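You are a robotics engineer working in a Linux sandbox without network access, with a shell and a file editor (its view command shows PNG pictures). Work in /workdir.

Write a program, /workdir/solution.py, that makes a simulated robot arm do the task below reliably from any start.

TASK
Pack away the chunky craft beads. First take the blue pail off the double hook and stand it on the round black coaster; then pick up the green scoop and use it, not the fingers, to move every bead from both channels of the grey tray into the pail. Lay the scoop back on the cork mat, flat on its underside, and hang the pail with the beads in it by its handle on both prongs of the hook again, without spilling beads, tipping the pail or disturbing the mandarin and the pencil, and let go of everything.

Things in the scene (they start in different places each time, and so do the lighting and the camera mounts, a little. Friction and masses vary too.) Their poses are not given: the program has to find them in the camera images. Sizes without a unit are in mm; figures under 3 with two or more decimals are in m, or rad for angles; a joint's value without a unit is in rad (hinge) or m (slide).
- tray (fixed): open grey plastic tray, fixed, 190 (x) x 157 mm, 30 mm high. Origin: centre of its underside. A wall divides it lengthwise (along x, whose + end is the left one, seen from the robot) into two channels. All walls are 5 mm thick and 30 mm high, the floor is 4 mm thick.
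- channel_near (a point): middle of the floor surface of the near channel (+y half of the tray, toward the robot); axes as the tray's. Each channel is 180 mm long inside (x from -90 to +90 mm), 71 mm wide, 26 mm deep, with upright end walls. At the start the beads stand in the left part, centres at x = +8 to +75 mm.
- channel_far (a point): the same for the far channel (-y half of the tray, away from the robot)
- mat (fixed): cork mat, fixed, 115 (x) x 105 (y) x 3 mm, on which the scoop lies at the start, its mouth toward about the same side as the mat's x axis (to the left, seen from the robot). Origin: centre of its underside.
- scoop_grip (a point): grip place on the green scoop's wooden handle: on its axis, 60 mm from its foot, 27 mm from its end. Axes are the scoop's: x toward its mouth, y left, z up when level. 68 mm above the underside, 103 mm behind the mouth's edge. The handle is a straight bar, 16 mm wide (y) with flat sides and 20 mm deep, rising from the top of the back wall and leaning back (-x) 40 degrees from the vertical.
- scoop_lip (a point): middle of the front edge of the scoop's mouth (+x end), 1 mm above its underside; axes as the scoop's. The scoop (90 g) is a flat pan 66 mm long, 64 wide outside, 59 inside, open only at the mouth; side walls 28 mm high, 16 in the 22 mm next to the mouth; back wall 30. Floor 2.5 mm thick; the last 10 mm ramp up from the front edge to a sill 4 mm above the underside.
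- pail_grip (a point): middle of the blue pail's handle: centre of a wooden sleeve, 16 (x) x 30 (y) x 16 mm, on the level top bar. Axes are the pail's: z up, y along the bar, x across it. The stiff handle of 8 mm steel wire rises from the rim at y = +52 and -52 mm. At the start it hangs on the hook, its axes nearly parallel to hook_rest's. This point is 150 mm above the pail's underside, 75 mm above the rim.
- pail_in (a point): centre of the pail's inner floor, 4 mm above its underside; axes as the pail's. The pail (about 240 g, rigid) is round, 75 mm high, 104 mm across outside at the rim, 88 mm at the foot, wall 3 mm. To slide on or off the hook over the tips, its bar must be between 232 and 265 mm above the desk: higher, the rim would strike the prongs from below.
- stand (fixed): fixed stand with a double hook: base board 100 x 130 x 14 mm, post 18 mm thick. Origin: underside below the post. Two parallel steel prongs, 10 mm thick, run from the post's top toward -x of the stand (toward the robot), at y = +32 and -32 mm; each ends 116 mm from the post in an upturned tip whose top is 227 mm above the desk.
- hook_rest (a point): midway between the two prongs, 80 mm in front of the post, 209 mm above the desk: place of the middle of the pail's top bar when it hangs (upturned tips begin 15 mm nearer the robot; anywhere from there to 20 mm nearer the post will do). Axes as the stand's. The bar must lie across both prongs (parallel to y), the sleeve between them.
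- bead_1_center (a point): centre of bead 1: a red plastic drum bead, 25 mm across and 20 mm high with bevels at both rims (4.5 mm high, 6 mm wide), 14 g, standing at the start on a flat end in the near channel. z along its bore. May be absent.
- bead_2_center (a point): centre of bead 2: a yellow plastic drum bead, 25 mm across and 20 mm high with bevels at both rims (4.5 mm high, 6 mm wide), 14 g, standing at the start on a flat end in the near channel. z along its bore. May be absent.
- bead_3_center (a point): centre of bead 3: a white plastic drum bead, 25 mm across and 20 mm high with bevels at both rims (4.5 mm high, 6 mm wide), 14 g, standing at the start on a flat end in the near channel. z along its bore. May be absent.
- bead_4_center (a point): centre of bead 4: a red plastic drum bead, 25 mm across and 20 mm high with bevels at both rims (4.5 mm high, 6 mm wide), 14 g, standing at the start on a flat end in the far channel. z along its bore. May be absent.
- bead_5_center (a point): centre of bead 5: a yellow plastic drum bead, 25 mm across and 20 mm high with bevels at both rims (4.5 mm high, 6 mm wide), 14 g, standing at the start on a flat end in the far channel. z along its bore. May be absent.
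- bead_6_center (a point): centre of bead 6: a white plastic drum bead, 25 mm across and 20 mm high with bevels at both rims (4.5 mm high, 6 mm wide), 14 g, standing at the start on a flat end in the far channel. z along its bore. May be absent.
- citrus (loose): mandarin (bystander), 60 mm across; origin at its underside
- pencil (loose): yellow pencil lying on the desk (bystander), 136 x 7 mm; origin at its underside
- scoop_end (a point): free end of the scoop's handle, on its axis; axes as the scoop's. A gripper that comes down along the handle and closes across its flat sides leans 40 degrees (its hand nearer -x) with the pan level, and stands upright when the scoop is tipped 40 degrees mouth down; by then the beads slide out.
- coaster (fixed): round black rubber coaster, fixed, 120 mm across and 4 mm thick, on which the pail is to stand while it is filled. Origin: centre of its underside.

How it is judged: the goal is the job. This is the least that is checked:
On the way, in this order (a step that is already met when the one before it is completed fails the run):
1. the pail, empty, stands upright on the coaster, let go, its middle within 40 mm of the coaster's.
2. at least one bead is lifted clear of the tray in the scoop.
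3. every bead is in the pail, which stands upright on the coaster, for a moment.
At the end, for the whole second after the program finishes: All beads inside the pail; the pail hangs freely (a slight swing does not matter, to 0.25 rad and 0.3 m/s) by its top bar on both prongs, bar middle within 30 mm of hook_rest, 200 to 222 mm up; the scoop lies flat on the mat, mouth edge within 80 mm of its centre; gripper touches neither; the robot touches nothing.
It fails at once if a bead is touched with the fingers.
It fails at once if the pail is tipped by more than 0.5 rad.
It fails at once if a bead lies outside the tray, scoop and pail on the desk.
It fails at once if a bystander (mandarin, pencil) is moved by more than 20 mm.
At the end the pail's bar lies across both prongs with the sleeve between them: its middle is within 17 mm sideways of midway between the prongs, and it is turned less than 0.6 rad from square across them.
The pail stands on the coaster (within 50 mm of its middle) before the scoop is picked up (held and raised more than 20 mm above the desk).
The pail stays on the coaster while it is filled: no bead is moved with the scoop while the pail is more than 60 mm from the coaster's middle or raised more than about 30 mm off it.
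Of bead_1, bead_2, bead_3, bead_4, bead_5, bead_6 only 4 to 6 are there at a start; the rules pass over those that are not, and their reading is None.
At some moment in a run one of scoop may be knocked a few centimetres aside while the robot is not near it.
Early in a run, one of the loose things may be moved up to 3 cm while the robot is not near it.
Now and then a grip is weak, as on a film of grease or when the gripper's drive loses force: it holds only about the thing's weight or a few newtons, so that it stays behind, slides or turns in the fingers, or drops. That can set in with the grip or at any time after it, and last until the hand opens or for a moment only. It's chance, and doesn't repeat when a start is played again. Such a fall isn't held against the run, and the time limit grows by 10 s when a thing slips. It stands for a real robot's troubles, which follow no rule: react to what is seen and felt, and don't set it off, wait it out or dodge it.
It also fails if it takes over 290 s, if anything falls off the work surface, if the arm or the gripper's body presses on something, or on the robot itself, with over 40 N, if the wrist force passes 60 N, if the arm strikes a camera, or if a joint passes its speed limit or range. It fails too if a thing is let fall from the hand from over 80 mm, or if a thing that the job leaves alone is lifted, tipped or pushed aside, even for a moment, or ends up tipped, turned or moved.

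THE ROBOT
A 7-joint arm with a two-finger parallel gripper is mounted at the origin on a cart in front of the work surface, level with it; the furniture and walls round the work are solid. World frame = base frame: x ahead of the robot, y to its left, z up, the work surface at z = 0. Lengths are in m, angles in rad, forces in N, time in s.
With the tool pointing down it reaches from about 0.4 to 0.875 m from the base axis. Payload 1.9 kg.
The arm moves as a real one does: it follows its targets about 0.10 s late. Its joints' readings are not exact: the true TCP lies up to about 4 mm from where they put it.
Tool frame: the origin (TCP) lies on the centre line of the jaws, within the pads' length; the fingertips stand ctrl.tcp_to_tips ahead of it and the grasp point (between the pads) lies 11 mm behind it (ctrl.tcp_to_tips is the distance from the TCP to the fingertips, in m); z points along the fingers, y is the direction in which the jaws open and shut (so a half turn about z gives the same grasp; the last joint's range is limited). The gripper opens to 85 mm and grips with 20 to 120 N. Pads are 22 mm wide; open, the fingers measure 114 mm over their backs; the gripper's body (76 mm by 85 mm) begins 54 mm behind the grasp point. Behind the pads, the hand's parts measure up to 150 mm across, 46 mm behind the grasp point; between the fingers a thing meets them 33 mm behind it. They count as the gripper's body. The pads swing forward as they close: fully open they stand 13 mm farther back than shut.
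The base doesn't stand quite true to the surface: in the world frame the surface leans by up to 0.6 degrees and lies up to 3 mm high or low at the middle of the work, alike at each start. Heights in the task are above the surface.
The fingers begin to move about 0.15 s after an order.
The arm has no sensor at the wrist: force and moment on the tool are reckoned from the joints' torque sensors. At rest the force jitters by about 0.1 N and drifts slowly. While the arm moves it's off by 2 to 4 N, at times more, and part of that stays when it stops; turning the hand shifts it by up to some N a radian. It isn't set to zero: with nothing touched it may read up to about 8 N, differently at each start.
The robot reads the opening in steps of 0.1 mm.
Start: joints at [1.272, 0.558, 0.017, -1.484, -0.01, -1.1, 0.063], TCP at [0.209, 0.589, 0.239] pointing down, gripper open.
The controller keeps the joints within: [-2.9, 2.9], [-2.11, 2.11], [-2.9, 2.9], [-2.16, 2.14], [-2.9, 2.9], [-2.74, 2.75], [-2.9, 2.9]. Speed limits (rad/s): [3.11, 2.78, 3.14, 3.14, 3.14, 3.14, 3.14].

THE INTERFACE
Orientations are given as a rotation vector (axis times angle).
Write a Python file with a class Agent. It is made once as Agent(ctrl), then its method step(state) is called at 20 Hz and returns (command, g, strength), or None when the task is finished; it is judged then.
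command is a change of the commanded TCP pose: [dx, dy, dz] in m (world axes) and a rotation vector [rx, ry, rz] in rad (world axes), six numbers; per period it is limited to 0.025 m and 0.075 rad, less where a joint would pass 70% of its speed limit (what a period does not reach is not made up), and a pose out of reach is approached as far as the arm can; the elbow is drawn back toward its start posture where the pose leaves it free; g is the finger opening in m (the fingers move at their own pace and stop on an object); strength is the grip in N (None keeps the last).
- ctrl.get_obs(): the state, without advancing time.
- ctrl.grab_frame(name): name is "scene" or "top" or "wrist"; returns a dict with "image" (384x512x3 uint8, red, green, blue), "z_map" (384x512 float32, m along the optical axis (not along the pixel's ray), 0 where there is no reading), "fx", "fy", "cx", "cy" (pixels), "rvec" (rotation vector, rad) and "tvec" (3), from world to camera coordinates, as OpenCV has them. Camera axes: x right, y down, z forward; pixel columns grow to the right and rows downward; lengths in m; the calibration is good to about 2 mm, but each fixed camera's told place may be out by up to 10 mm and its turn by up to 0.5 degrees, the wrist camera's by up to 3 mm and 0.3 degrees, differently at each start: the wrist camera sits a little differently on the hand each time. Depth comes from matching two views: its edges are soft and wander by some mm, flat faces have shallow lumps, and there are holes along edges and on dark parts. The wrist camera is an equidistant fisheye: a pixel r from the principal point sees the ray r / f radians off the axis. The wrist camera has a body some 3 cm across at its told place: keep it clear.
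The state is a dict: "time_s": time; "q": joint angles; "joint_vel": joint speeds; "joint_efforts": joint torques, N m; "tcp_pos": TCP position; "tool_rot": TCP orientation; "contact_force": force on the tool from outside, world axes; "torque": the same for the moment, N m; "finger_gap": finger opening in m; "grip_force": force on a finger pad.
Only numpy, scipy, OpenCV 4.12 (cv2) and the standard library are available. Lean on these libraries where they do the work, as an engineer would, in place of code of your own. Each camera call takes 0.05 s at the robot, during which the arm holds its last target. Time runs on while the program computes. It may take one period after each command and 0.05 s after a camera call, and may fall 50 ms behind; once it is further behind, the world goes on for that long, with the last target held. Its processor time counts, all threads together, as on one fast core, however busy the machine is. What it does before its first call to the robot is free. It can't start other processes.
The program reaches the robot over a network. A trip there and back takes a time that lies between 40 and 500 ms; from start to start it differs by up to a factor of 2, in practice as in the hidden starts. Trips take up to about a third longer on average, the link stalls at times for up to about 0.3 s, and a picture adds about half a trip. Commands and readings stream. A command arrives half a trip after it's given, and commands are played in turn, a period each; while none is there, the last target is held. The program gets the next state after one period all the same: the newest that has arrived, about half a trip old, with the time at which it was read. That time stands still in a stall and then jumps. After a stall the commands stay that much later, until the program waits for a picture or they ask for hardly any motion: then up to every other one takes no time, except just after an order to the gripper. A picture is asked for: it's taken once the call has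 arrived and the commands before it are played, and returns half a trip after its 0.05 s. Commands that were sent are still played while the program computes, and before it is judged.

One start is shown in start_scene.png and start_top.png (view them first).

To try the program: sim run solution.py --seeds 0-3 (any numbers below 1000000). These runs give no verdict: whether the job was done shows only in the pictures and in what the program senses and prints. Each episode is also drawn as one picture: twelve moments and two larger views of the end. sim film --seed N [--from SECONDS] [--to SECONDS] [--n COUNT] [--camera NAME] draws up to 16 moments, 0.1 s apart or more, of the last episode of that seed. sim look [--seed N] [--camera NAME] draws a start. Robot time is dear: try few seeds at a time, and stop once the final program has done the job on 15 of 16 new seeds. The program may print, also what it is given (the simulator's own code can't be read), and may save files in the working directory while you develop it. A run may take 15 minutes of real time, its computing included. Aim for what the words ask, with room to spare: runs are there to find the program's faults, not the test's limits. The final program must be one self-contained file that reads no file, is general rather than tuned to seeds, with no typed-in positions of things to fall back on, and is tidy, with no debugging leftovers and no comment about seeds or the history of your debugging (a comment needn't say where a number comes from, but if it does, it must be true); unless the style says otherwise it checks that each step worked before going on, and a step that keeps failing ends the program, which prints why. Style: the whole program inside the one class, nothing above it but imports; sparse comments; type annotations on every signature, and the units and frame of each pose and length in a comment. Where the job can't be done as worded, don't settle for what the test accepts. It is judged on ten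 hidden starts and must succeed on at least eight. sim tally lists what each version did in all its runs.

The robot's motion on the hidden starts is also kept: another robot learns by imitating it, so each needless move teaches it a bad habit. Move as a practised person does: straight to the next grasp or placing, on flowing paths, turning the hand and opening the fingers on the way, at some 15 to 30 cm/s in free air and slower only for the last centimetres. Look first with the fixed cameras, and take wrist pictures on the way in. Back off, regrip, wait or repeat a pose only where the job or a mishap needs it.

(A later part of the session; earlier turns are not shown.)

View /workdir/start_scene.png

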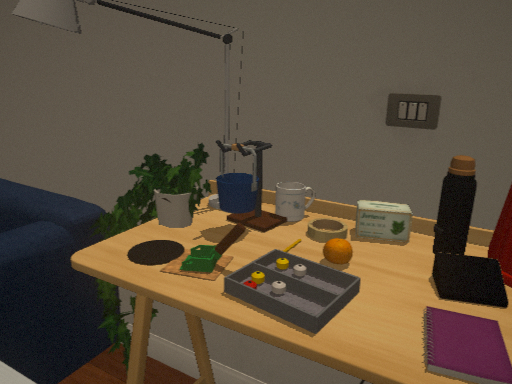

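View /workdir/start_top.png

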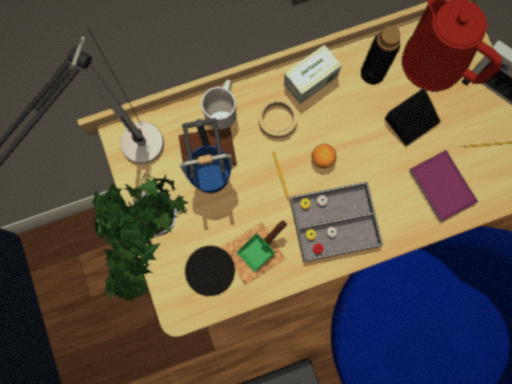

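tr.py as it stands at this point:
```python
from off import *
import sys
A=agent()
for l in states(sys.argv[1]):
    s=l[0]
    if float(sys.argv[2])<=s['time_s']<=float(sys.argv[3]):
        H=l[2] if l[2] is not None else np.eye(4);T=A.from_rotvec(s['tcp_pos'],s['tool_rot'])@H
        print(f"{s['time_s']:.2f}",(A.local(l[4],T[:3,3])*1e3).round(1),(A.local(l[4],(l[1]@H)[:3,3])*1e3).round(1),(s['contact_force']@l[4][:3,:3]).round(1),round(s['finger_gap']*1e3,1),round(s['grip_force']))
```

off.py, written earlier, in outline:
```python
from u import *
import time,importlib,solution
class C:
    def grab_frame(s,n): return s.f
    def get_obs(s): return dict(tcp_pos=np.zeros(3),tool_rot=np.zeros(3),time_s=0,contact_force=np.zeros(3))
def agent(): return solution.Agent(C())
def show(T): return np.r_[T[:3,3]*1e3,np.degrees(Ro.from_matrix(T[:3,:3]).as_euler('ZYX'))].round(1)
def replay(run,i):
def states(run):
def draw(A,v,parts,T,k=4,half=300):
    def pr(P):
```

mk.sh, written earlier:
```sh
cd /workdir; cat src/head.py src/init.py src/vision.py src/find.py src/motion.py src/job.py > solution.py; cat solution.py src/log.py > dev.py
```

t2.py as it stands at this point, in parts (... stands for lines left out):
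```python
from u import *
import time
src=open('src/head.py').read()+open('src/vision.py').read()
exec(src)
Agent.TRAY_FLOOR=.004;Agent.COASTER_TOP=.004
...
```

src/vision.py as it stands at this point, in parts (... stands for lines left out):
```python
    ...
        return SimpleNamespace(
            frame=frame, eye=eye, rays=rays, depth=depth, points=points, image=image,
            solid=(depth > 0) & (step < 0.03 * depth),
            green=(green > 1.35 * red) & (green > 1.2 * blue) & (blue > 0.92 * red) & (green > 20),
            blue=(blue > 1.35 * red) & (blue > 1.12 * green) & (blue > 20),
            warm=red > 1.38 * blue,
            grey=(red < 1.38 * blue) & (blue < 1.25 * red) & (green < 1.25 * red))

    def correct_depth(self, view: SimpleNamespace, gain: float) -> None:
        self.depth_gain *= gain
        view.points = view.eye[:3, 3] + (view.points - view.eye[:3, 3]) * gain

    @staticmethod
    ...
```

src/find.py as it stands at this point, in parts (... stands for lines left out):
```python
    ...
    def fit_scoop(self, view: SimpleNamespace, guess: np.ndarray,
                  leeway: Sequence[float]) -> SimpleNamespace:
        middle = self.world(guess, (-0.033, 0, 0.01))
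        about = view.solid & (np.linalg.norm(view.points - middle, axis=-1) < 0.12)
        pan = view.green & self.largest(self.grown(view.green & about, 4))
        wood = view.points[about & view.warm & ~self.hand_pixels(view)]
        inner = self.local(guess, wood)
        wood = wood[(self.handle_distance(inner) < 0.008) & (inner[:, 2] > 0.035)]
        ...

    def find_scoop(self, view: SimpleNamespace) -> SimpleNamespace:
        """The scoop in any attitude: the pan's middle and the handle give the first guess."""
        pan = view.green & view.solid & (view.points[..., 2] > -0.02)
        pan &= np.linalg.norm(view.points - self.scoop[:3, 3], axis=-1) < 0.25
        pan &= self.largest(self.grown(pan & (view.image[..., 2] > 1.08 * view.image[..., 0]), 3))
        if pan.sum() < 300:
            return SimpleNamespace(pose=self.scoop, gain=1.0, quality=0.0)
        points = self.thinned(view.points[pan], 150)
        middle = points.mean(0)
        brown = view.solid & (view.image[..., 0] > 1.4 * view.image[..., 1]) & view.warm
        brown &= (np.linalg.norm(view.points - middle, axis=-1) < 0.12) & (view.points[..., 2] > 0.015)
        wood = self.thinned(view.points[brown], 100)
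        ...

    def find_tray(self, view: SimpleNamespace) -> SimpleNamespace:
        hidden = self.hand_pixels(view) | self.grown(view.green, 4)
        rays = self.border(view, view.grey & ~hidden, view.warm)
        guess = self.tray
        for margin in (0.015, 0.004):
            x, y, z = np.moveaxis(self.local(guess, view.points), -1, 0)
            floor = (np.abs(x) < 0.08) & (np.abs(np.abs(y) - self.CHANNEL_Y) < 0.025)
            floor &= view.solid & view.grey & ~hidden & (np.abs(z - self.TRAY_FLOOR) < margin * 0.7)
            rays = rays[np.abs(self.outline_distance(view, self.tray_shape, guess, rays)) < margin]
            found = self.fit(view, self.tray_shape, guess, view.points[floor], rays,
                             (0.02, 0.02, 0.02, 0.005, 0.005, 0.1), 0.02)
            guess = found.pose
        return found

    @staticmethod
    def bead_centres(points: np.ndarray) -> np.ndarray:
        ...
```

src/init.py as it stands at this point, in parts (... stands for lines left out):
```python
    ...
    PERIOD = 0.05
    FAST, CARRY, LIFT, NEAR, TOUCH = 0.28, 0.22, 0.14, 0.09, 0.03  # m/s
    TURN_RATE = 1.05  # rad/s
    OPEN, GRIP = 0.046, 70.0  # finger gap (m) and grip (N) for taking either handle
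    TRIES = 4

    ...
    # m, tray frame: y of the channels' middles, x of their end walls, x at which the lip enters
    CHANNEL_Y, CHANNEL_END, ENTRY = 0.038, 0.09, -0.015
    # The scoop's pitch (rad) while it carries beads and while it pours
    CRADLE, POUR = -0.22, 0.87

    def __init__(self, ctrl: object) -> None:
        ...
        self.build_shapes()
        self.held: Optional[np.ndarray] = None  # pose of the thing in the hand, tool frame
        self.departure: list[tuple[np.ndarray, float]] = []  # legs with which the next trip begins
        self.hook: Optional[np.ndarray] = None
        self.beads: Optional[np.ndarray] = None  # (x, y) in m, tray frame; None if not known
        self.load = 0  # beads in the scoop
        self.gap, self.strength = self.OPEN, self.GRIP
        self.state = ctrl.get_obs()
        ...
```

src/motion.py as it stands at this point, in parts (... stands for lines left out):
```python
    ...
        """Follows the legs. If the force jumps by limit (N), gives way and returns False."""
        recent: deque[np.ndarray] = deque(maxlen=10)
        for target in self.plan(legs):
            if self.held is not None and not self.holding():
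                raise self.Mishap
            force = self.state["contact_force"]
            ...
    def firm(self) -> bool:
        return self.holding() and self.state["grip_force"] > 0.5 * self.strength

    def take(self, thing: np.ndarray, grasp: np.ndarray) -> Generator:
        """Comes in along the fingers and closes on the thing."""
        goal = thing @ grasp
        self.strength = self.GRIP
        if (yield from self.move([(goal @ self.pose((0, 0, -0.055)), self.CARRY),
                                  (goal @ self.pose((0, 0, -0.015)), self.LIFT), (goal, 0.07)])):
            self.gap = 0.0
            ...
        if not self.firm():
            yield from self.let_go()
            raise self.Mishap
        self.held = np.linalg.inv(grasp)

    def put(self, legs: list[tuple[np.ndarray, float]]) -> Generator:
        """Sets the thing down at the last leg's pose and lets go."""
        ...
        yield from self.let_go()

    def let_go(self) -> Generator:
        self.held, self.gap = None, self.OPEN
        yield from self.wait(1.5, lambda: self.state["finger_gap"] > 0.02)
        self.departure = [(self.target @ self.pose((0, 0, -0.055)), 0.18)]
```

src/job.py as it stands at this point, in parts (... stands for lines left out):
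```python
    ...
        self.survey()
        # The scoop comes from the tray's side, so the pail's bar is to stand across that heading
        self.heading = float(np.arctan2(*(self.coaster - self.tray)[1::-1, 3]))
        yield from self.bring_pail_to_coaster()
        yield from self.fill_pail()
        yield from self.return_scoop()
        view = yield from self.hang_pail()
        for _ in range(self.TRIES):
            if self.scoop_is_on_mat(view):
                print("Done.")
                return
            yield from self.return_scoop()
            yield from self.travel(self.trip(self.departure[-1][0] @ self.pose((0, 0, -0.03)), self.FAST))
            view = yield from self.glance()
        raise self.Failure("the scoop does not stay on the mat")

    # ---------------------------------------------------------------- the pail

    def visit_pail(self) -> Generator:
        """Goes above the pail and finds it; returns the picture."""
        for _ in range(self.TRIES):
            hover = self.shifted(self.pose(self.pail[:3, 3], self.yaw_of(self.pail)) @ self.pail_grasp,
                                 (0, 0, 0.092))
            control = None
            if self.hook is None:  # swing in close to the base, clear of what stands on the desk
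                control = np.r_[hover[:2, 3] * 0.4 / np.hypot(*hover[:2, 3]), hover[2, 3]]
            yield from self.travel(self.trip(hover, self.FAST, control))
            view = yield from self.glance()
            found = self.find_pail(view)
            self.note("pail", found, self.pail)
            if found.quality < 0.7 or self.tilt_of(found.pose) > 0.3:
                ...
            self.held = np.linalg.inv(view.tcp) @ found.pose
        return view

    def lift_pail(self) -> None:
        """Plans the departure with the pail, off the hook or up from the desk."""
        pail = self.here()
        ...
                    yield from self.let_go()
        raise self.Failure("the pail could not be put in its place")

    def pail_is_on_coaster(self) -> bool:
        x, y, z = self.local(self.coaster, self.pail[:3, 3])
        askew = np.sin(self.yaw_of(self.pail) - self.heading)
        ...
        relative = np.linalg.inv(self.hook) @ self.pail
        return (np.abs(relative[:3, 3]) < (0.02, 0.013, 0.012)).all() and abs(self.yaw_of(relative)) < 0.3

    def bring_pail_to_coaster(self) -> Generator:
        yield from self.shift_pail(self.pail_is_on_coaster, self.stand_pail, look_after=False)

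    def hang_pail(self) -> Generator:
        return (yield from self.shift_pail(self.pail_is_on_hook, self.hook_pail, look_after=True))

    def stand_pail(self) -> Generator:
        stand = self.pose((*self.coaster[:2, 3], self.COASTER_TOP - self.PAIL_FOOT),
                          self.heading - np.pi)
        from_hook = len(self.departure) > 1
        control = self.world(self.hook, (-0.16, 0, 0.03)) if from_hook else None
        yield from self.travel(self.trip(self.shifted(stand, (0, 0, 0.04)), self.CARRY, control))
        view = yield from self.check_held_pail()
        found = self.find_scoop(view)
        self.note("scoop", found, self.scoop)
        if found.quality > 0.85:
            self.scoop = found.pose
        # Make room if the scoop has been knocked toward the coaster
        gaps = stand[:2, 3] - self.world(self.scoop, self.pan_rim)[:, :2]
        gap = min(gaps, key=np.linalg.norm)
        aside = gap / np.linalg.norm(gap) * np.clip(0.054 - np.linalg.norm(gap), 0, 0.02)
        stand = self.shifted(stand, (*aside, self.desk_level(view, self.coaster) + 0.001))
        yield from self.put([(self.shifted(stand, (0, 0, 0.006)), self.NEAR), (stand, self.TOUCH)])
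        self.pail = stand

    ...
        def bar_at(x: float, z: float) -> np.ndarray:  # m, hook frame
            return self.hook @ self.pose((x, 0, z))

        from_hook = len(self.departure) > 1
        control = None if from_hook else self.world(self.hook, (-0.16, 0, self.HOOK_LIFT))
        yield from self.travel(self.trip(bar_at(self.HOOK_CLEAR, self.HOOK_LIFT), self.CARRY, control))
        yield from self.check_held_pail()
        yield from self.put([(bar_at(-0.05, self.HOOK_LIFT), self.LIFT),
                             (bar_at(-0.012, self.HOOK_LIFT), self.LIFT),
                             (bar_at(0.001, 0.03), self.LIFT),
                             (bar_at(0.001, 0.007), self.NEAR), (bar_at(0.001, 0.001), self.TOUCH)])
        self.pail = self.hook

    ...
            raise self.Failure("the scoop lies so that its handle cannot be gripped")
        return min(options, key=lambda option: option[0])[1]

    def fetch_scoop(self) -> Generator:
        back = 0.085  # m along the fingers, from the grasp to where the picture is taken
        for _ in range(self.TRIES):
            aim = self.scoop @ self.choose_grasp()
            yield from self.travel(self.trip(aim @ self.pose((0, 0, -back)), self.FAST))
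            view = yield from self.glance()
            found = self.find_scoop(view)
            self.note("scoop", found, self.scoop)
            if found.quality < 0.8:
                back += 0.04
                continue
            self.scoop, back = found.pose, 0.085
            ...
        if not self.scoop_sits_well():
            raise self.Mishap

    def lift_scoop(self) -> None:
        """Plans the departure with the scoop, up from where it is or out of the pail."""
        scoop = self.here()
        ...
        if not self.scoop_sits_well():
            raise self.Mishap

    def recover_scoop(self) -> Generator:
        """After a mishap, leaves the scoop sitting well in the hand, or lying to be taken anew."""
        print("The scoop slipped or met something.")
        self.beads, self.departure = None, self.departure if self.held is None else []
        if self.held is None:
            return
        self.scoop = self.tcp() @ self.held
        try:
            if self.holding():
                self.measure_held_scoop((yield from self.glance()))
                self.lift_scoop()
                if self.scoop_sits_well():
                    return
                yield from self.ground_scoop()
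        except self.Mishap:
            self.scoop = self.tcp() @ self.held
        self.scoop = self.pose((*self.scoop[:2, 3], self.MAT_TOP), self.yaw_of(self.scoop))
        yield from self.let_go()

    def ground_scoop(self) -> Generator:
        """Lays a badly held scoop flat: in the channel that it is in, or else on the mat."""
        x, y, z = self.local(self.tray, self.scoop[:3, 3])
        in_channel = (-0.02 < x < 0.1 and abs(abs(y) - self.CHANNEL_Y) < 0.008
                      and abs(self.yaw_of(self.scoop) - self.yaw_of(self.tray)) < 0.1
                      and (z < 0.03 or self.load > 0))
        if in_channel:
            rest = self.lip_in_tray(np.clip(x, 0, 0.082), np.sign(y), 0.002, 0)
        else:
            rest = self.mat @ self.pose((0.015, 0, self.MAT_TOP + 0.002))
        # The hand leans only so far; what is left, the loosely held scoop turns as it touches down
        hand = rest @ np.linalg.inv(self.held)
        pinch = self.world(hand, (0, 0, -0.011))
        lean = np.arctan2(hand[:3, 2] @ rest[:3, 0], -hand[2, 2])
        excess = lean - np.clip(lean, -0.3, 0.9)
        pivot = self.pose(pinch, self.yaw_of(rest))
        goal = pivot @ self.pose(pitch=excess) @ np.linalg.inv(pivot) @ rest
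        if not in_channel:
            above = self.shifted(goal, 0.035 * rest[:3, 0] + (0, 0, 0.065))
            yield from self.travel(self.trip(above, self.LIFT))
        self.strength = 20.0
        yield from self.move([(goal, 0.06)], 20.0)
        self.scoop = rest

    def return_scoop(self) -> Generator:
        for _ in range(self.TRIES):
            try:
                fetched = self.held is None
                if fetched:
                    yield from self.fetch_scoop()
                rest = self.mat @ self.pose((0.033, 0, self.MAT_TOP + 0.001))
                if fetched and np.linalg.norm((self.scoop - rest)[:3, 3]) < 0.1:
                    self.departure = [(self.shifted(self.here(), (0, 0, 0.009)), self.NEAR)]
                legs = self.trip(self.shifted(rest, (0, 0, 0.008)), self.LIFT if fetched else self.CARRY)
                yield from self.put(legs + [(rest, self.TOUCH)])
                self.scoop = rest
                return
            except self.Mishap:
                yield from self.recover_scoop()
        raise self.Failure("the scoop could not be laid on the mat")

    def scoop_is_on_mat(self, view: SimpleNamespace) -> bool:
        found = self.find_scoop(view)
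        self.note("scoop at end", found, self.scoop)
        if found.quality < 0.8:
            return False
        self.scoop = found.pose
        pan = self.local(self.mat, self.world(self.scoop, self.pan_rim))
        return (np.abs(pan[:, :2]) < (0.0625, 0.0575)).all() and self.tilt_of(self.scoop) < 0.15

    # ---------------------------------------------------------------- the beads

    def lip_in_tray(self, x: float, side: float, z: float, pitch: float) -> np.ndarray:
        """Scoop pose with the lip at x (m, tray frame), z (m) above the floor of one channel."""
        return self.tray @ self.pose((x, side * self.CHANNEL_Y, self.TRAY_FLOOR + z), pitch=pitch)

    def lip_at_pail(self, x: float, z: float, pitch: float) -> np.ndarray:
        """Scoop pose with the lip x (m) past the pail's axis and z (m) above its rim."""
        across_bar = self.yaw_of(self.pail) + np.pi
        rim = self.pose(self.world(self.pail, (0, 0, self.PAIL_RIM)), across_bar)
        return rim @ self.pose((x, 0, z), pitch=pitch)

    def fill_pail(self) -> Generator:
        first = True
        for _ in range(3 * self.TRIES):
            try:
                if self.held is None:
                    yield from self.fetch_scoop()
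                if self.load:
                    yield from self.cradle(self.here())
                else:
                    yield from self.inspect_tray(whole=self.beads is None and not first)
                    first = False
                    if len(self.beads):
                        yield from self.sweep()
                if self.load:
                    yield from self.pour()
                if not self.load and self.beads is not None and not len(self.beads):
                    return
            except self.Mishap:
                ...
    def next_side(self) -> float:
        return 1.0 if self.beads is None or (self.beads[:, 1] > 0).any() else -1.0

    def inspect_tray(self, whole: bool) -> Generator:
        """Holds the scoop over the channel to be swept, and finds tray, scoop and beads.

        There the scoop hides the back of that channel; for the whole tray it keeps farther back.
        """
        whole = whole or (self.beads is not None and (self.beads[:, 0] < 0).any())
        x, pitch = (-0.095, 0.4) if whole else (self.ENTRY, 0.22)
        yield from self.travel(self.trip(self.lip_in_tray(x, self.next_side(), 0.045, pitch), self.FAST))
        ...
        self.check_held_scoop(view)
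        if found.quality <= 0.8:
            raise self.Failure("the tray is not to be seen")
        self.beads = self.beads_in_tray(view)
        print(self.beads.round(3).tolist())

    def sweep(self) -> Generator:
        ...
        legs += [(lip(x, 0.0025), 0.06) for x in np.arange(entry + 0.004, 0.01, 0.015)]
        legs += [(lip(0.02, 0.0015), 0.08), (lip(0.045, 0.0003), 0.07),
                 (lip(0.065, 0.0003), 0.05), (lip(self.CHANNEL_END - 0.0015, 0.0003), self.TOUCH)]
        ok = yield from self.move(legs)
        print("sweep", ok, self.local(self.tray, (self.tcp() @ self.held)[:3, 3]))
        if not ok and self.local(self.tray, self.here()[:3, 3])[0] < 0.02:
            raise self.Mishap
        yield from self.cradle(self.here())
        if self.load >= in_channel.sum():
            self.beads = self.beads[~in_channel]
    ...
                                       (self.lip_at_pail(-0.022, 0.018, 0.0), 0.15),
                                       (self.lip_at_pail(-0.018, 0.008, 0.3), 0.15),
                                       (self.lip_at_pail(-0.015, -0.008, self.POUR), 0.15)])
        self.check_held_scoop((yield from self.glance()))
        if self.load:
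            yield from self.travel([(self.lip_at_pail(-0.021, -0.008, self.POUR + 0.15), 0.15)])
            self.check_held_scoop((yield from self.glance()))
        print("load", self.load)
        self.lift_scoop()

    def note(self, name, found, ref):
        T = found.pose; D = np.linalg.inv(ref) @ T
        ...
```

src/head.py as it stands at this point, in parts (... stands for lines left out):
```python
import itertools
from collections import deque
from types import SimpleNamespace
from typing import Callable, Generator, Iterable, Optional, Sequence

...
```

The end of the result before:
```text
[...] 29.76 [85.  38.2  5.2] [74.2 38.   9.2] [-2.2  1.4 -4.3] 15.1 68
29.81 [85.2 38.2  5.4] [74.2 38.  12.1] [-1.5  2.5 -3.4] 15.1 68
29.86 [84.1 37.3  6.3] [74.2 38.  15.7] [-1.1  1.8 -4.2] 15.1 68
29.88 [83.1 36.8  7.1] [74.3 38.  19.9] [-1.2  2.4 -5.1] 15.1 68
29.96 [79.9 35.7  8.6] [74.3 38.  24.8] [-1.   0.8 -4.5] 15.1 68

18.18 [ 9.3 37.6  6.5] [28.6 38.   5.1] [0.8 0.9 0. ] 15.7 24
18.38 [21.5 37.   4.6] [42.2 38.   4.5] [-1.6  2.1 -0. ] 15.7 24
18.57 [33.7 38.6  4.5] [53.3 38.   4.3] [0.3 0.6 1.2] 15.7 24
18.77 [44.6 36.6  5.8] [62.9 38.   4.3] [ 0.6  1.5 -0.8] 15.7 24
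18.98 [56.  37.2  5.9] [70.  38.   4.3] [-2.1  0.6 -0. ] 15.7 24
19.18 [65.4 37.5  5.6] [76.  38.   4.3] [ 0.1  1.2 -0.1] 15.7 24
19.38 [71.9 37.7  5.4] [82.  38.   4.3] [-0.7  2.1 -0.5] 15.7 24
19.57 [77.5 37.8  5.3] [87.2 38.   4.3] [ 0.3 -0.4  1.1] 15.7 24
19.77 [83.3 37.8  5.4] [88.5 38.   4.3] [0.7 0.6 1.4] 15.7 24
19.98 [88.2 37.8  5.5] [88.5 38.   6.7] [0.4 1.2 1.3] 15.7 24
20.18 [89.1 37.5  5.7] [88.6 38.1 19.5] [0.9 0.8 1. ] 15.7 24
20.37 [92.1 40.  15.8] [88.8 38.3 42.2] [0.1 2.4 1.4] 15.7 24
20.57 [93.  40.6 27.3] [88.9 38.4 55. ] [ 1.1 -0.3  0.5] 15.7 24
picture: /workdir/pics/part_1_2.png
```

View /workdir/pics/part_1_2.png

```bash
cd /workdir; python3 tr.py 005 14.5 18.2 | awk '{print $1,$(NF-1),$NF}' | uniq -f1; python3 tr.py 005 20.6 27.2 | awk 'NR%3==0'
```

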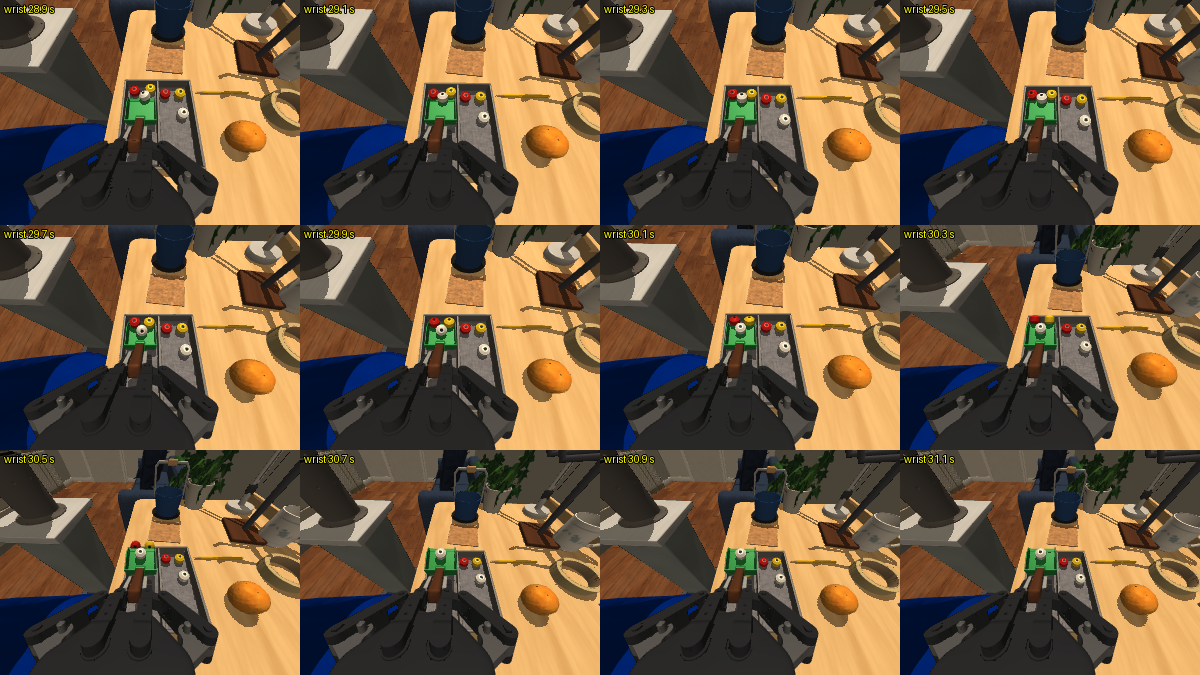

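```text
14.51 46.0 0
14.65 40.1 0
14.70 32.7 0
14.76 23.9 0
14.81 16.5 1
14.86 15.3 69
15.01 15.3 70
15.16 15.3 69
15.26 15.3 68
17.57 15.1 69
17.62 15.6 32
17.68 15.7 25
17.73 15.7 24
20.73 [80.6 40.3 14. ] [75.7 37.8 27.3] [ 1.3 -0.4 -0.6] 15.3 70
21.63 [75.6 37.4 29.5] [75.6 37.8 24.6] [ 1.5  2.4 -0.5] 15.3 70
21.78 [76.1 37.4 28.7] [75.2 37.9 16.9] [2.  1.6 0.3] 15.3 70
21.93 [76.4 37.2 26.8] [74.9 37.9  8.7] [1.5 2.2 2.4] 15.3 70
22.08 [74.6 33.4 19.6] [74.7 38.   4.8] [2.  1.4 2.5] 15.3 70
22.15 [-20.5  36.4  83.4] [-18.2  39.4  73.2] [1.2 1.8 1.4] 15.3 70
22.38 [-19.2  38.6  75.1] [-18.2  39.4  73.2] [1.6 0.9 1.4] 15.3 70
22.52 [-18.4  38.7  74.5] [-18.2  39.4  73.2] [1.5 0.7 1.5] 15.3 70
22.67 [-18.   38.8  74.2] [-18.4  39.4  73.3] [0.4 0.9 2.4] 21.1 0
22.83 [-17.7  38.9  74.1] [-24.7  39.4  78.4] [0.8 0.6 2.3] 45.1 0
22.98 [-17.9  39.4  73.9] [-42.7  39.4  93.1] [0.1 0.7 2.7] 46.0 0
23.14 [-17.8  39.9  74.3] [-60.2  39.4 113.8] [ 0.6 -0.4  0.9] 46.0 0
23.27 [-27.6  40.6  83.7] [-71.3  39.1 130.2] [ 2.5  2.3 -0.3] 46.0 0
23.43 [-47.3  39.9  98.7] [-75.5  38.9 132.8] [1.7 1.8 1. ] 46.0 0
23.59 [-65.7  38.2 118.8] [-75.5  38.8 132.6] [-1.7 -0.3  0. ] 46.0 0
24.06 [-76.1  38.6 134.5] [-70.   37.1 124.7] [ 0.7  1.2 -0.8] 46.0 0
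24.34 [-75.6  38.7 134.1] [-55.9  34.2 105.5] [-0.1  0.7 -0.3] 46.0 0
24.49 [-75.3  38.5 133.9] [-42.   34.3  88.3] [0.1 1.2 0.1] 46.0 0
24.64 [-71.4  37.5 127.5] [-31.2  35.2  75.4] [0.5 3.  3.2] 46.0 0
24.79 [-56.6  33.8 107.4] [-25.   35.7  68. ] [2.1 2.1 2.1] 46.0 0
24.93 [-42.9  33.7  90.2] [-23.2  35.8  65.8] [1.1 1.5 1.4] 46.0 0
25.07 [-33.2  36.6  76.7] [-23.2  35.8  65.7] [0.8 1.2 0.4] 46.0 0
25.25 [-25.4  36.7  68.5] [-23.2  35.8  65.7] [-0.   1.8  0.6] 46.0 0
25.40 [-23.3  36.3  66.6] [-23.2  35.8  65.7] [0.3 1.1 1. ] 46.0 0
25.54 [-23.2  36.   66.5] [-23.2  35.8  65.7] [0.6 1.5 1.3] 35.2 0
25.68 [74.9 40.2  5. ] [74.5 40.3  3.7] [ 3.7  1.9 15. ] 15.3 70
25.84 [75.1 40.   5.1] [74.5 40.3  4.9] [ 0.3  4.1 15.5] 15.3 69
25.99 [75.1 40.   5.1] [74.6 40.4 10.4] [ 0.   3.9 15.6] 15.3 69
26.13 [75.4 40.1  5.2] [74.7 40.5 22.2] [-4.6  3.  16.6] 15.3 69
26.29 [78.1 39.7  5.3] [74.8 40.6 39.9] [2.1 1.2 2.3] 15.3 68
26.43 [79.3 42.2 14.5] [74.9 40.7 53.2] [ 0.3  0.5 -0.2] 15.1 68
26.59 [79.4 42.1 23.5] [75.  40.7 55.5] [-0.7 -0.7 -1.2] 15.1 68
```

```bash
cd /workdir; python3 - <<'E'
def sub(f,*pairs):
    s=open(f).read()
    for a,b in pairs:
        assert s.count(a)==1,(f,a,s.count(a))
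        s=s.replace(a,b)
    open(f,'w').write(s)
def between(f,a,b,new):
    s=open(f).read();i=s.index(a);j=s.index(b,i);open(f,'w').write(s[:i]+new+s[j:])
between('src/vision.py','            green=(green >','\n\n    def correct_depth','''            green=(green > 1.28 * red) & (green > 1.22 * blue) & (green > red + 8),
            blue=(blue > 1.18 * red) & (blue > 1.1 * green) & (blue > red + 9),
            warm=red > 1.35 * blue)''')
sub('src/find.py',
('''        pan = view.green & view.solid & (view.points[..., 2] > -0.02)
        pan &= np.linalg.norm(view.points - self.scoop[:3, 3], axis=-1) < 0.25
        pan &= self.largest(self.grown(pan & (view.image[..., 2] > 1.08 * view.image[..., 0]), 3))
        if pan.sum() < 300:
            return SimpleNamespace(pose=self.scoop, gain=1.0, quality=0.0)
        points = self.thinned(view.points[pan], 150)
''','''        green = view.green & view.solid & (view.points[..., 2] > -0.02)
        green &= np.linalg.norm(view.points - self.scoop[:3, 3], axis=-1) < 0.25
        _, labels, stats, _ = cv2.connectedComponentsWithStats(self.grown(green, 1).astype(np.uint8))
        patches = [green & (labels == i) for i in np.flatnonzero(stats[:, cv2.CC_STAT_AREA] > 400) if i]
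        if not patches:
            return SimpleNamespace(pose=self.scoop, gain=1.0, quality=0.0)
        # Leaves are a yellower green than the scoop
        pan = max(patches, key=lambda patch: np.median(np.log(view.image[patch]) @ (-2, 1, 1)))
        around = np.linalg.norm(view.points[green] - view.points[pan].mean(0), axis=1) < 0.06
        points = self.thinned(view.points[green][around], 150)
'''),
("(view.image[..., 0] > 1.4 * view.image[..., 1]) & view.warm","(view.image[..., 0] > 1.3 * view.image[..., 1]) & view.warm"),
('''        about = view.solid & (np.linalg.norm(view.points - middle, axis=-1) < 0.12)
        pan = view.green & self.largest(self.grown(view.green & about, 4))
''','''        reach = np.linalg.norm(view.points - middle, axis=-1)
        about = view.solid & (reach < 0.12)
        pan = view.green & self.grown(view.green & view.solid & (reach < 0.07), 4)
'''),
('''        rays = self.border(view, view.grey & ~hidden, view.warm)
        guess = self.tray
''','''        guess = self.tray
        x, y, z = np.moveaxis(self.local(guess, view.points), -1, 0)
        beyond = np.maximum(np.abs(x) - 0.095, np.abs(y) - 0.0785)
        low = view.solid & ~hidden & (np.abs(z) < 0.015)
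        inside, around = low & (beyond < -0.015), low & (beyond > 0.015) & (beyond < 0.05)
        if min(inside.sum(), around.sum()) < 200:
            return SimpleNamespace(pose=guess, gain=1.0, quality=0.0)
        warmth = np.log(view.image[..., 0] / view.image[..., 2])
        grey = warmth < (np.median(warmth[inside]) + np.median(warmth[around])) / 2
        rays = self.border(view, grey & ~hidden & ~view.blue, ~grey)
'''),
("view.solid & view.grey & ~hidden","view.solid & grey & ~hidden"))
sub('src/init.py',("0.046, 70.0","0.046, 80.0"),
("        self.hook: Optional","        self.carry_on: Callable[[], bool] = lambda: False  # whether to go on if the grip weakens\n        self.hook: Optional"))
sub('src/motion.py',
("if self.held is not None and not self.holding():","if self.held is not None and not (self.firm() or self.holding() and self.carry_on()):"),
('''    def take(self, thing: np.ndarray, grasp: np.ndarray) -> Generator:
        """Comes in along the fingers and closes on the thing."""
''','''    def take(self, thing: np.ndarray, grasp: np.ndarray, carry_on: Callable[[], bool]) -> Generator:
        """Comes in along the fingers and closes on the thing."""
'''),
("        self.held = np.linalg.inv(grasp)\n",'''        self.held, self.taken_at, self.carry_on = np.linalg.inv(grasp), thing, carry_on

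    def carried(self) -> float:
        """How far (m) the thing has been taken across the desk since it was gripped."""
        return float(np.linalg.norm((self.here() - self.taken_at)[:2, 3]))
'''),
("self.held, self.gap = None, self.OPEN\n","self.held, self.gap, self.strength = None, self.OPEN, self.GRIP\n"),
("        self.strength = self.GRIP\n        if (yield","        if (yield"),
('''        self.departure = [(self.target @ self.pose((0, 0, -0.055)), 0.18)]
''','''        self.departure = [(self.target @ self.pose((0, 0, -0.055)), 0.18)]
'''))
between('src/job.py','        yield from self.bring_pail_to_coaster()','    # ---------------------------------------------------------------- the pail','''        yield from self.shift_pail(self.pail_is_on_coaster, self.stand_pail)
        yield from self.fill_pail()
        yield from self.return_scoop()
        view = yield from self.visit_pail()
        if self.spot_scoop(view) and not self.scoop_is_on_mat():
            yield from self.return_scoop()
            yield from self.visit_pail()
        for _ in range(self.TRIES):
            yield from self.shift_pail(self.pail_is_on_hook, self.hook_pail, seen=True)
            view = yield from self.visit_pail()
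            if self.pail_is_on_hook():
                break
        else:
            raise self.Failure("the pail does not hang on both prongs")
        for _ in range(self.TRIES):
            if not self.spot_scoop(view) or not self.scoop_is_on_mat():
                view = yield from self.visit_scoop()
            if self.scoop_is_on_mat():
                print("Done.")
                return
            yield from self.return_scoop(seen=True)
            view = yield from self.visit_scoop()
        raise self.Failure("the scoop does not stay on the mat")

''')
s=open('src/job.py').read()
s=s.replace('''        for _ in range(self.TRIES):
            if not self.spot_scoop(view) or not self.scoop_is_on_mat():
                view = yield from self.visit_scoop()
            if self.scoop_is_on_mat():
                print("Done.")
                return
            yield from self.return_scoop(seen=True)
            view = yield from self.visit_scoop()
        raise self.Failure("the scoop does not stay on the mat")
''','''        if not (self.spot_scoop(view) and self.scoop_is_on_mat()):
            for _ in range(self.TRIES):
                yield from self.visit_scoop()
                if self.scoop_is_on_mat():
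                    break
                yield from self.return_scoop(seen=True)
            else:
                raise self.Failure("the scoop does not stay on the mat")
        print("Done.")
''');open('src/job.py','w').write(s)
between('src/job.py','    def lift_pail(','    def pail_is_on_coaster','''    def pail_is_over_prongs(self) -> bool:
        x, y, z = self.local(self.hook, self.here()[:3, 3])
        return x > self.HOOK_CLEAR + 0.01 and abs(y) < 0.06 and z > -0.04

    def lift_pail(self) -> None:
        """Plans the departure with the pail, off the hook or up from the desk."""
        pail = self.here()
        if self.pail_is_over_prongs():
            rise = self.hook[2, 3] + self.HOOK_LIFT - pail[2, 3]
            self.departure = [(self.shifted(pail, (0, 0, rise)), 0.12),
                              (self.hook @ self.pose((self.HOOK_CLEAR, 0, self.HOOK_LIFT)), self.LIFT)]
        else:
            self.departure = [(self.shifted(pail, (0, 0, max(0.19 - pail[2, 3], 0))), self.LIFT)]

    def shift_pail(self, arrived: Callable[[], bool], place: Callable[[], Generator],
                   seen: bool = False) -> Generator:
        """Takes the pail from wherever it is and places it. seen: the hand is above it already."""
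        for _ in range(self.TRIES + 2):
            try:
                if self.held is None:
                    if not seen:
                        yield from self.visit_pail()
                    seen = False
                    if arrived():
                        return
                    yield from self.take(self.pail, self.pail_grasp, lambda: self.carried() > 0.03)
                else:
                    yield from self.check_held_pail()
                self.lift_pail()
                yield from place()
                return
            except self.Mishap:
                yield from self.recover_pail()
        raise self.Failure("the pail could not be put in its place")

    def recover_pail(self) -> Generator:
        """After a mishap, puts a weakly held pail back; opens the hand if the pail is gone."""
        print("The pail slipped or met something.")
        if self.held is None or self.firm():
            return
        self.carry_on = lambda: True
        if self.holding() and self.carried() <= 0.03:
            back = self.taken_at
            with suppress(self.Mishap):
                yield from self.move([(self.shifted(back, (0, 0, 0.012)), self.LIFT),
                                      (self.shifted(back, (0, 0, 0.003)), self.NEAR)], 12.0)
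        elif self.holding():
            return
        self.pail = self.tcp() @ self.held
        yield from self.let_go()

''')
between('src/job.py','    def bring_pail_to_coaster','    def stand_pail','')
sub('src/head.py',("from types","from contextlib import suppress\nfrom types"))
sub('src/job.py',
('''        from_hook = len(self.departure) > 1
        control = self.world(self.hook, (-0.16, 0, 0.03)) if from_hook else None
''','''        control = self.world(self.hook, (-0.135, 0, 0.01)) if self.pail_is_over_prongs() else None
'''),
('''        found = self.find_scoop(view)
        self.note("scoop", found, self.scoop)
        if found.quality > 0.85:
            self.scoop = found.pose
''','''        self.spot_scoop(view)
'''),
("self.desk_level(view, self.coaster) + 0.001))\n        yield from self.put([(self.shifted(stand, (0, 0, 0.006)), self.NEAR), (stand, self.TOUCH)])",
 "self.desk_level(view, self.coaster)))\n        yield from self.put([(self.shifted(stand, (0, 0, 0.009)), self.NEAR),\n                             (self.shifted(stand, (0, 0, 0.004)), self.TOUCH)])"),
('''        from_hook = len(self.departure) > 1
        control = None if from_hook else self.world(self.hook, (-0.16, 0, self.HOOK_LIFT))
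''','''        control = None if self.pail_is_over_prongs() else self.world(self.hook, (-0.135, 0, 0.02))
'''),
('''        yield from self.put([(bar_at(-0.05, self.HOOK_LIFT), self.LIFT),
                             (bar_at(-0.012, self.HOOK_LIFT), self.LIFT),
''','''        over = self.HOOK_LIFT + (0 if self.firm() else 0.008)  # a weakly held pail sinks
        yield from self.put([(bar_at(-0.05, over), self.LIFT), (bar_at(-0.012, over), self.LIFT),
'''),
("(bar_at(0.001, 0.007), self.NEAR), (bar_at(0.001, 0.001), self.TOUCH)","(bar_at(0.001, 0.008), self.NEAR), (bar_at(0.001, 0.003), self.TOUCH)"),
("(self.lip_at_pail(-0.021, -0.008, self.POUR + 0.15)","(self.lip_at_pail(-0.021, -0.008, self.POUR + 0.12)"),
('''        self.check_held_scoop((yield from self.glance()))
        if self.load:
''','''        self.check_held_scoop((yield from self.glance()))
        if self.load:  # perhaps just on its way out
            self.check_held_scoop((yield from self.glance()))
        if self.load:
'''),
('''                    yield from self.fetch_scoop()
                if self.load:''','''                    yield from self.visit_scoop()
                    yield from self.take_scoop()
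                if self.load:'''),
('''        ok = yield from self.move(legs)
        print("sweep", ok, self.local(self.tray, (self.tcp() @ self.held)[:3, 3]))
        if not ok and self.local(self.tray, self.here()[:3, 3])[0] < 0.02:
            raise self.Mishap
''','''        for nudge in (0.0015, -0.0015, 0):
            if (yield from self.move(legs, 22.0)):
                break
            x = self.local(self.tray, self.here()[:3, 3])[0]
            print("jam", x)
            if x < 0.02:
                raise self.Mishap
            if x > self.CHANNEL_END - 0.005:
                break
            # Beads wedged across the channel: ease off and push again a little to one side
            aside = self.pose((0, nudge, 0))
            legs = [(lip(x - 0.006, 0.001) @ aside, 0.05), (legs[-1][0] @ aside, self.TOUCH)]
'''))
sub('src/init.py',("-0.22, 0.87","-0.22, 0.91"))
between('src/job.py','    def fetch_scoop(','    def lift_scoop','''    def spot_scoop(self, view: SimpleNamespace) -> bool:
        found = self.find_scoop(view)
        self.note("scoop", found, self.scoop)
        if found.quality > 0.8:
            self.scoop = found.pose
        return found.quality > 0.8

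    def scoop_is_on_mat(self) -> bool:
        pan = self.local(self.mat, self.world(self.scoop, self.pan_rim))
        return (np.abs(pan[:, :2]) < (0.0605, 0.0555)).all() and self.tilt_of(self.scoop) < 0.15

    def visit_scoop(self) -> Generator:
        """Goes to a little short of the scoop's handle and finds the scoop."""
        back = 0.085  # m along the fingers
        for _ in range(self.TRIES):
            aim = self.scoop @ self.choose_grasp()
            yield from self.travel(self.trip(aim @ self.pose((0, 0, -back)), self.FAST))
            view = yield from self.glance()
            if not self.spot_scoop(view):
                back += 0.04
                continue
            self.load, back = self.beads_in_scoop(view), 0.085
            if np.linalg.norm((self.scoop - self.mat)[:2, 3]) < 0.12:
                self.mat[2, 3] = self.desk_level(view, self.mat)
            goal = self.scoop @ self.choose_grasp()
            if np.linalg.norm((goal - aim)[:3, 3]) < 0.05 and self.angle_between(goal, aim) < 0.5:
                return
        raise self.Failure("the scoop is not to be seen")

    def take_scoop(self) -> Generator:
        def about_to_pour() -> bool:
            return self.load > 0 and np.linalg.norm((self.here() - self.pail)[:2, 3]) < 0.07

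        yield from self.take(self.scoop, self.choose_grasp(), about_to_pour)
        self.lift_scoop()
        if not self.scoop_sits_well():
            raise self.Mishap

''')
between('src/job.py','    def recover_scoop(','    # ---------------------------------------------------------------- the beads','''    def recover_scoop(self) -> Generator:
        """After a mishap, leaves the scoop sitting well in the hand, or lying to be taken anew."""
        print("The scoop slipped or met something.")
        if self.beads is not None and self.spilling:
            self.beads, self.strays = None, True
        if self.held is None:
            return
        if self.firm():
            self.measure_held_scoop((yield from self.glance()))
            if self.scoop_sits_well():
                self.lift_scoop()
                return
        with suppress(self.Mishap):
            if self.holding():
                yield from self.ground_scoop()
        scoop = self.tcp() @ self.held
        self.scoop = self.pose((*scoop[:2, 3], self.MAT_TOP), self.yaw_of(scoop))
        yield from self.let_go()

    def ground_scoop(self) -> Generator:
        """Lays a badly held scoop flat at once: where it was taken, in a channel or on the mat."""
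        self.carry_on, self.departure = lambda: True, []
        scoop = self.here()
        meant = self.target @ np.linalg.inv(self.scoop_grasp)
        x, y, _ = self.local(self.tray, meant[:3, 3])
        low = self.local(self.tray, scoop[:3, 3])[2] < 0.03
        if (-0.03 < x < 0.1 and abs(abs(y) - self.CHANNEL_Y) < 0.008
                and abs(self.yaw_of(scoop) - self.yaw_of(self.tray)) < 0.06):
            x = np.clip(x, -0.004, 0.082) if low or self.load else -0.004
            rest, direct = self.lip_in_tray(x, np.sign(y), 0.002, 0), low
        elif not self.firm() and self.carried() < 0.03:
            rest, direct = self.shifted(self.taken_at, (0, 0, 0.002)), True
        else:
            rest, direct = self.mat @ self.pose((0.02, 0, self.MAT_TOP + 0.002)), False
            self.lift_scoop()
        # The hand leans only so far; what is left, the loosely held scoop turns as it touches down
        hand = rest @ np.linalg.inv(self.held)
        pinch = self.world(hand, (0, 0, -0.011))
        lean = np.arctan2(hand[:3, 2] @ rest[:3, 0], -hand[2, 2])
        pivot = self.pose(pinch, self.yaw_of(rest))
        goal = pivot @ self.pose(pitch=lean - np.clip(lean, -0.3, 0.9)) @ np.linalg.inv(pivot) @ rest
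        legs = []
        if not direct:
            lowest = self.world(scoop, self.scoop_corners)[:, 2].min()
            droop = max(self.world(self.target, (0, 0, -0.011))[2] - lowest - pinch[2] + rest[2, 3], 0)
            above = self.shifted(goal, 0.5 * droop * rest[:3, 0] + (0, 0, droop + 0.02))
            legs = self.trip(above, self.CARRY)
        if self.angle_between(goal, rest) > 0.1:
            yield from self.move(legs, 20.0)
            legs, self.strength = [], 20.0
        yield from self.move(legs + [(goal, self.NEAR)], 20.0)

    def return_scoop(self, seen: bool = False) -> Generator:
        """Lays the scoop in the middle of the mat. seen: the hand is at its handle already."""
        for _ in range(self.TRIES + 2):
            try:
                lying = self.held is None
                if lying:
                    if not seen:
                        yield from self.visit_scoop()
                    seen = False
                    if self.scoop_is_on_mat():
                        return
                    yield from self.take_scoop()
                rest = self.mat @ self.pose((0.033, 0, self.MAT_TOP + 0.0015))
                above = self.shifted(rest, (0, 0, 0.006))
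                if lying and np.linalg.norm((self.scoop - rest)[:3, 3]) < 0.1 and self.scoop[2, 3] < 0.02:
                    level = self.pose((*self.scoop[:2, 3], above[2, 3]), self.yaw_of(self.scoop))
                    self.departure, legs = [], [(level, self.NEAR), (above, self.LIFT)]
                else:
                    legs = self.trip(above, self.CARRY)
                yield from self.put(legs + [(rest, self.TOUCH)])
                self.scoop = rest
                return
            except self.Mishap:
                yield from self.recover_scoop()
        raise self.Failure("the scoop could not be laid on the mat")

''')
sub('src/job.py',('''        if self.beads is not None and self.spilling:
            self.beads, self.strays = None, True
''','''        self.unsure = self.beads is not None
'''),
('''        first = True
''',''),
('''                    yield from self.inspect_tray(whole=self.beads is None and not first)
                    first = False
''','''                    yield from self.inspect_tray()
'''),
("if not self.load and self.beads is not None and not len(self.beads):","if not (self.load or self.unsure or len(self.beads)):"),
("def inspect_tray(self, whole: bool)","def inspect_tray(self)"),
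("whole = whole or (self.beads","whole = self.unsure or (self.beads"),
("        self.beads = self.beads_in_tray(view)\n","        self.beads, self.unsure = self.beads_in_tray(view), False\n"))
sub('src/init.py',("None if not known\n","None until seen\n        self.unsure = False  # whether a mishap may have scattered them\n"))
E
sh mk.sh; cat > t4.py <<'E'
from off import *
import glob,sys
for r in sys.argv[1:]:
  for i in range(2,len(glob.glob(f'runs/{r}/[0-9]*.pkl'))):
    A,v=replay(r,i);print(r,i,end=' ')
    if A.held is None: A.note('scoop',A.find_scoop(v),A.scoop)
    elif abs(A.held[2,3])<.03: A.note('pail',A.fit_pail(v,v.eye@A.tool_in_camera@A.held,(0.005, 0.01, 0.02, 0.1, 0.02, 0.02)),A.pail);print('   ',end='');A.note('scoop',A.find_scoop(v),A.scoop)
    else:
      A.note('held',A.find_scoop(v),v.eye@A.tool_in_camera@A.held)
      if A.local(A.tray,A.here()[:3,3])[0]<0: print('   ',end='');A.note('tray',A.find_tray(v),A.tray)
E
python3 t4.py 004 002 | cut -c1-150
```

```text
004 2 4.3 scoop [509.9, -70.5, 6.6, 109.3, -0.4, -0.8] d=[-14.5, 1.2, 3.6, 0.8, -0.4, -0.8] q=0.96 gain=1.000
004 3 9.1 pail [524.6, 19.0, 203.9, -92.2, 1.1, 0.0] d=[-184.1, 95.9, -2.1, -90.2, 0.8, 1.5] q=0.92 gain=1.000
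   9.1 scoop [509.2, -66.7, -0.2, 108.3, -1.2, 0.8] d=[5.7, 0.8, -3.2, -0.2, -1.2, 0.8] q=0.95 gain=1.000
004 4 13.4 scoop [509.1, -65.7, -1.4, 108.3, -0.3, 1.3] d=[6.7, 0.7, -4.4, -0.1, -0.3, 1.3] q=1.00 gain=1.000
004 5 14.2 scoop [508.3, -65.4, -2.4, 108.8, -0.6, 1.4] d=[7.2, 1.3, -5.4, 0.4, -0.6, 1.4] q=1.00 gain=1.000
004 6 15.0 scoop [508.2, -65.0, -3.2, 109.8, -0.7, 0.7] d=[7.6, 1.2, -6.2, 1.3, -0.7, 0.7] q=1.00 gain=1.000
004 7 15.9 scoop [505.4, -54.3, -5.9, 108.6, 5.1, 0.9] d=[18.6, 0.5, -8.9, 0.2, 5.1, 0.9] q=0.98 gain=1.000
002 2 4.5 scoop [498.8, -67.0, 8.8, 94.1, -0.5, -2.7] d=[9.1, 0.7, 5.8, 1.1, -0.5, -2.7] q=0.95 gain=1.000
002 3 9.1 pail [506.4, 20.8, 199.9, -90.0, -0.1, -1.0] d=[-221.9, 50.8, -4.0, -80.1, -0.1, -0.9] q=0.85 gain=1.000
   9.1 scoop [497.1, -67.2, 2.1, 92.9, -0.4, 0.0] d=[-0.7, -0.1, -0.9, -0.1, -0.4, 0.0] q=0.95 gain=1.000
002 4 13.3 scoop [497.4, -63.3, 1.9, 93.1, -0.4, 0.4] d=[4.1, -0.7, -0.1, 0.3, -0.0, -0.3] q=1.00 gain=1.000
002 5 17.3 held [497.7, -63.2, 1.3, 92.6, -0.3, 0.5] d=[265.8, -7.2, 9.1, 9.7, -12.7, -1.5] q=0.00 gain=1.000
   17.3 tray [499.3, -307.1, -2.2, 83.5, -0.3, 0.4] d=[4.4, -0.2, -2.2, 0.2, -0.3, 0.4] q=1.00 gain=0.996
002 6 21.5 held [468.0, -213.3, 53.1, 86.6, -11.1, 3.2] d=[-2.6, 3.6, -0.5, 2.7, 1.6, 3.8] q=0.98 gain=1.000
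002 7 24.4 held [503.5, 23.4, 74.3, 88.2, 44.6, -1.6] d=[1.6, -0.5, 3.8, -0.9, -4.1, -0.3] q=0.94 gain=1.000
002 8 25.3 held [499.5, -51.0, 59.3, -89.6, 24.7, 1.8] d=[-18.4, -1.0, -47.9, -169.4, 82.7, 12.1] q=0.55 gain=1.000
002 9 27.8 held [498.7, -0.4, 68.6, 89.7, 57.9, 0.6] d=[306.2, 72.7, 89.8, 4.0, 45.4, -2.2] q=0.00 gain=1.000
   27.8 tray [498.9, -308.0, -1.4, 83.6, -0.2, 0.4] d=[-0.8, 0.3, 0.1, 0.0, 0.1, 0.1] q=1.00 gain=1.000
002 10 32.0 held [546.8, -221.1, 52.7, 84.0, -11.6, -0.3] d=[-1.2, 0.1, -1.1, 0.2, 1.1, -0.3] q=0.96 gain=1.000
002 11 34.9 held [506.9, 16.8, 76.3, 89.2, 47.9, -0.0] d=[0.1, 0.2, 2.9, 0.3, -0.8, 0.2] q=0.97 gain=1.000
002 12 39.9 scoop [453.9, -74.6, 4.3, 80.2, -1.7, -3.0] d=[-1.4, 45.6, 2.6, -16.7, -1.7, -3.0] q=0.93 gain=1.000
002 13 43.9 pail [649.7, -53.9, 251.8, -12.6, -0.4, 0.4] d=[79.6, 143.2, 98.0, 75.6, -0.9, 0.6] q=0.86 gain=1.000
   43.9 scoop [451.3, -74.5, 4.2, 84.2, 0.9, 0.0] d=[-1.0, 48.2, 2.6, -12.7, 0.9, 0.0] q=0.95 gain=1.000
002 14 46.8 scoop [453.8, -75.7, 5.4, 80.3, -2.2, -6.3] d=[-2.5, 45.9, 3.8, -16.6, -2.2, -6.3] q=0.94 gain=1.000
002 15 49.1 scoop [454.5, -71.2, 3.8, 80.7, -1.5, -3.2] d=[4.9, 0.6, -2.0, 0.2, 0.4, 4.7] q=1.00 gain=1.000
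002 16 53.7 scoop [497.9, -68.8, 3.2, 97.1, -0.4, 1.0] d=[-0.9, 1.2, -0.3, 0.2, -0.4, 1.0] q=1.00 gain=1.000
```

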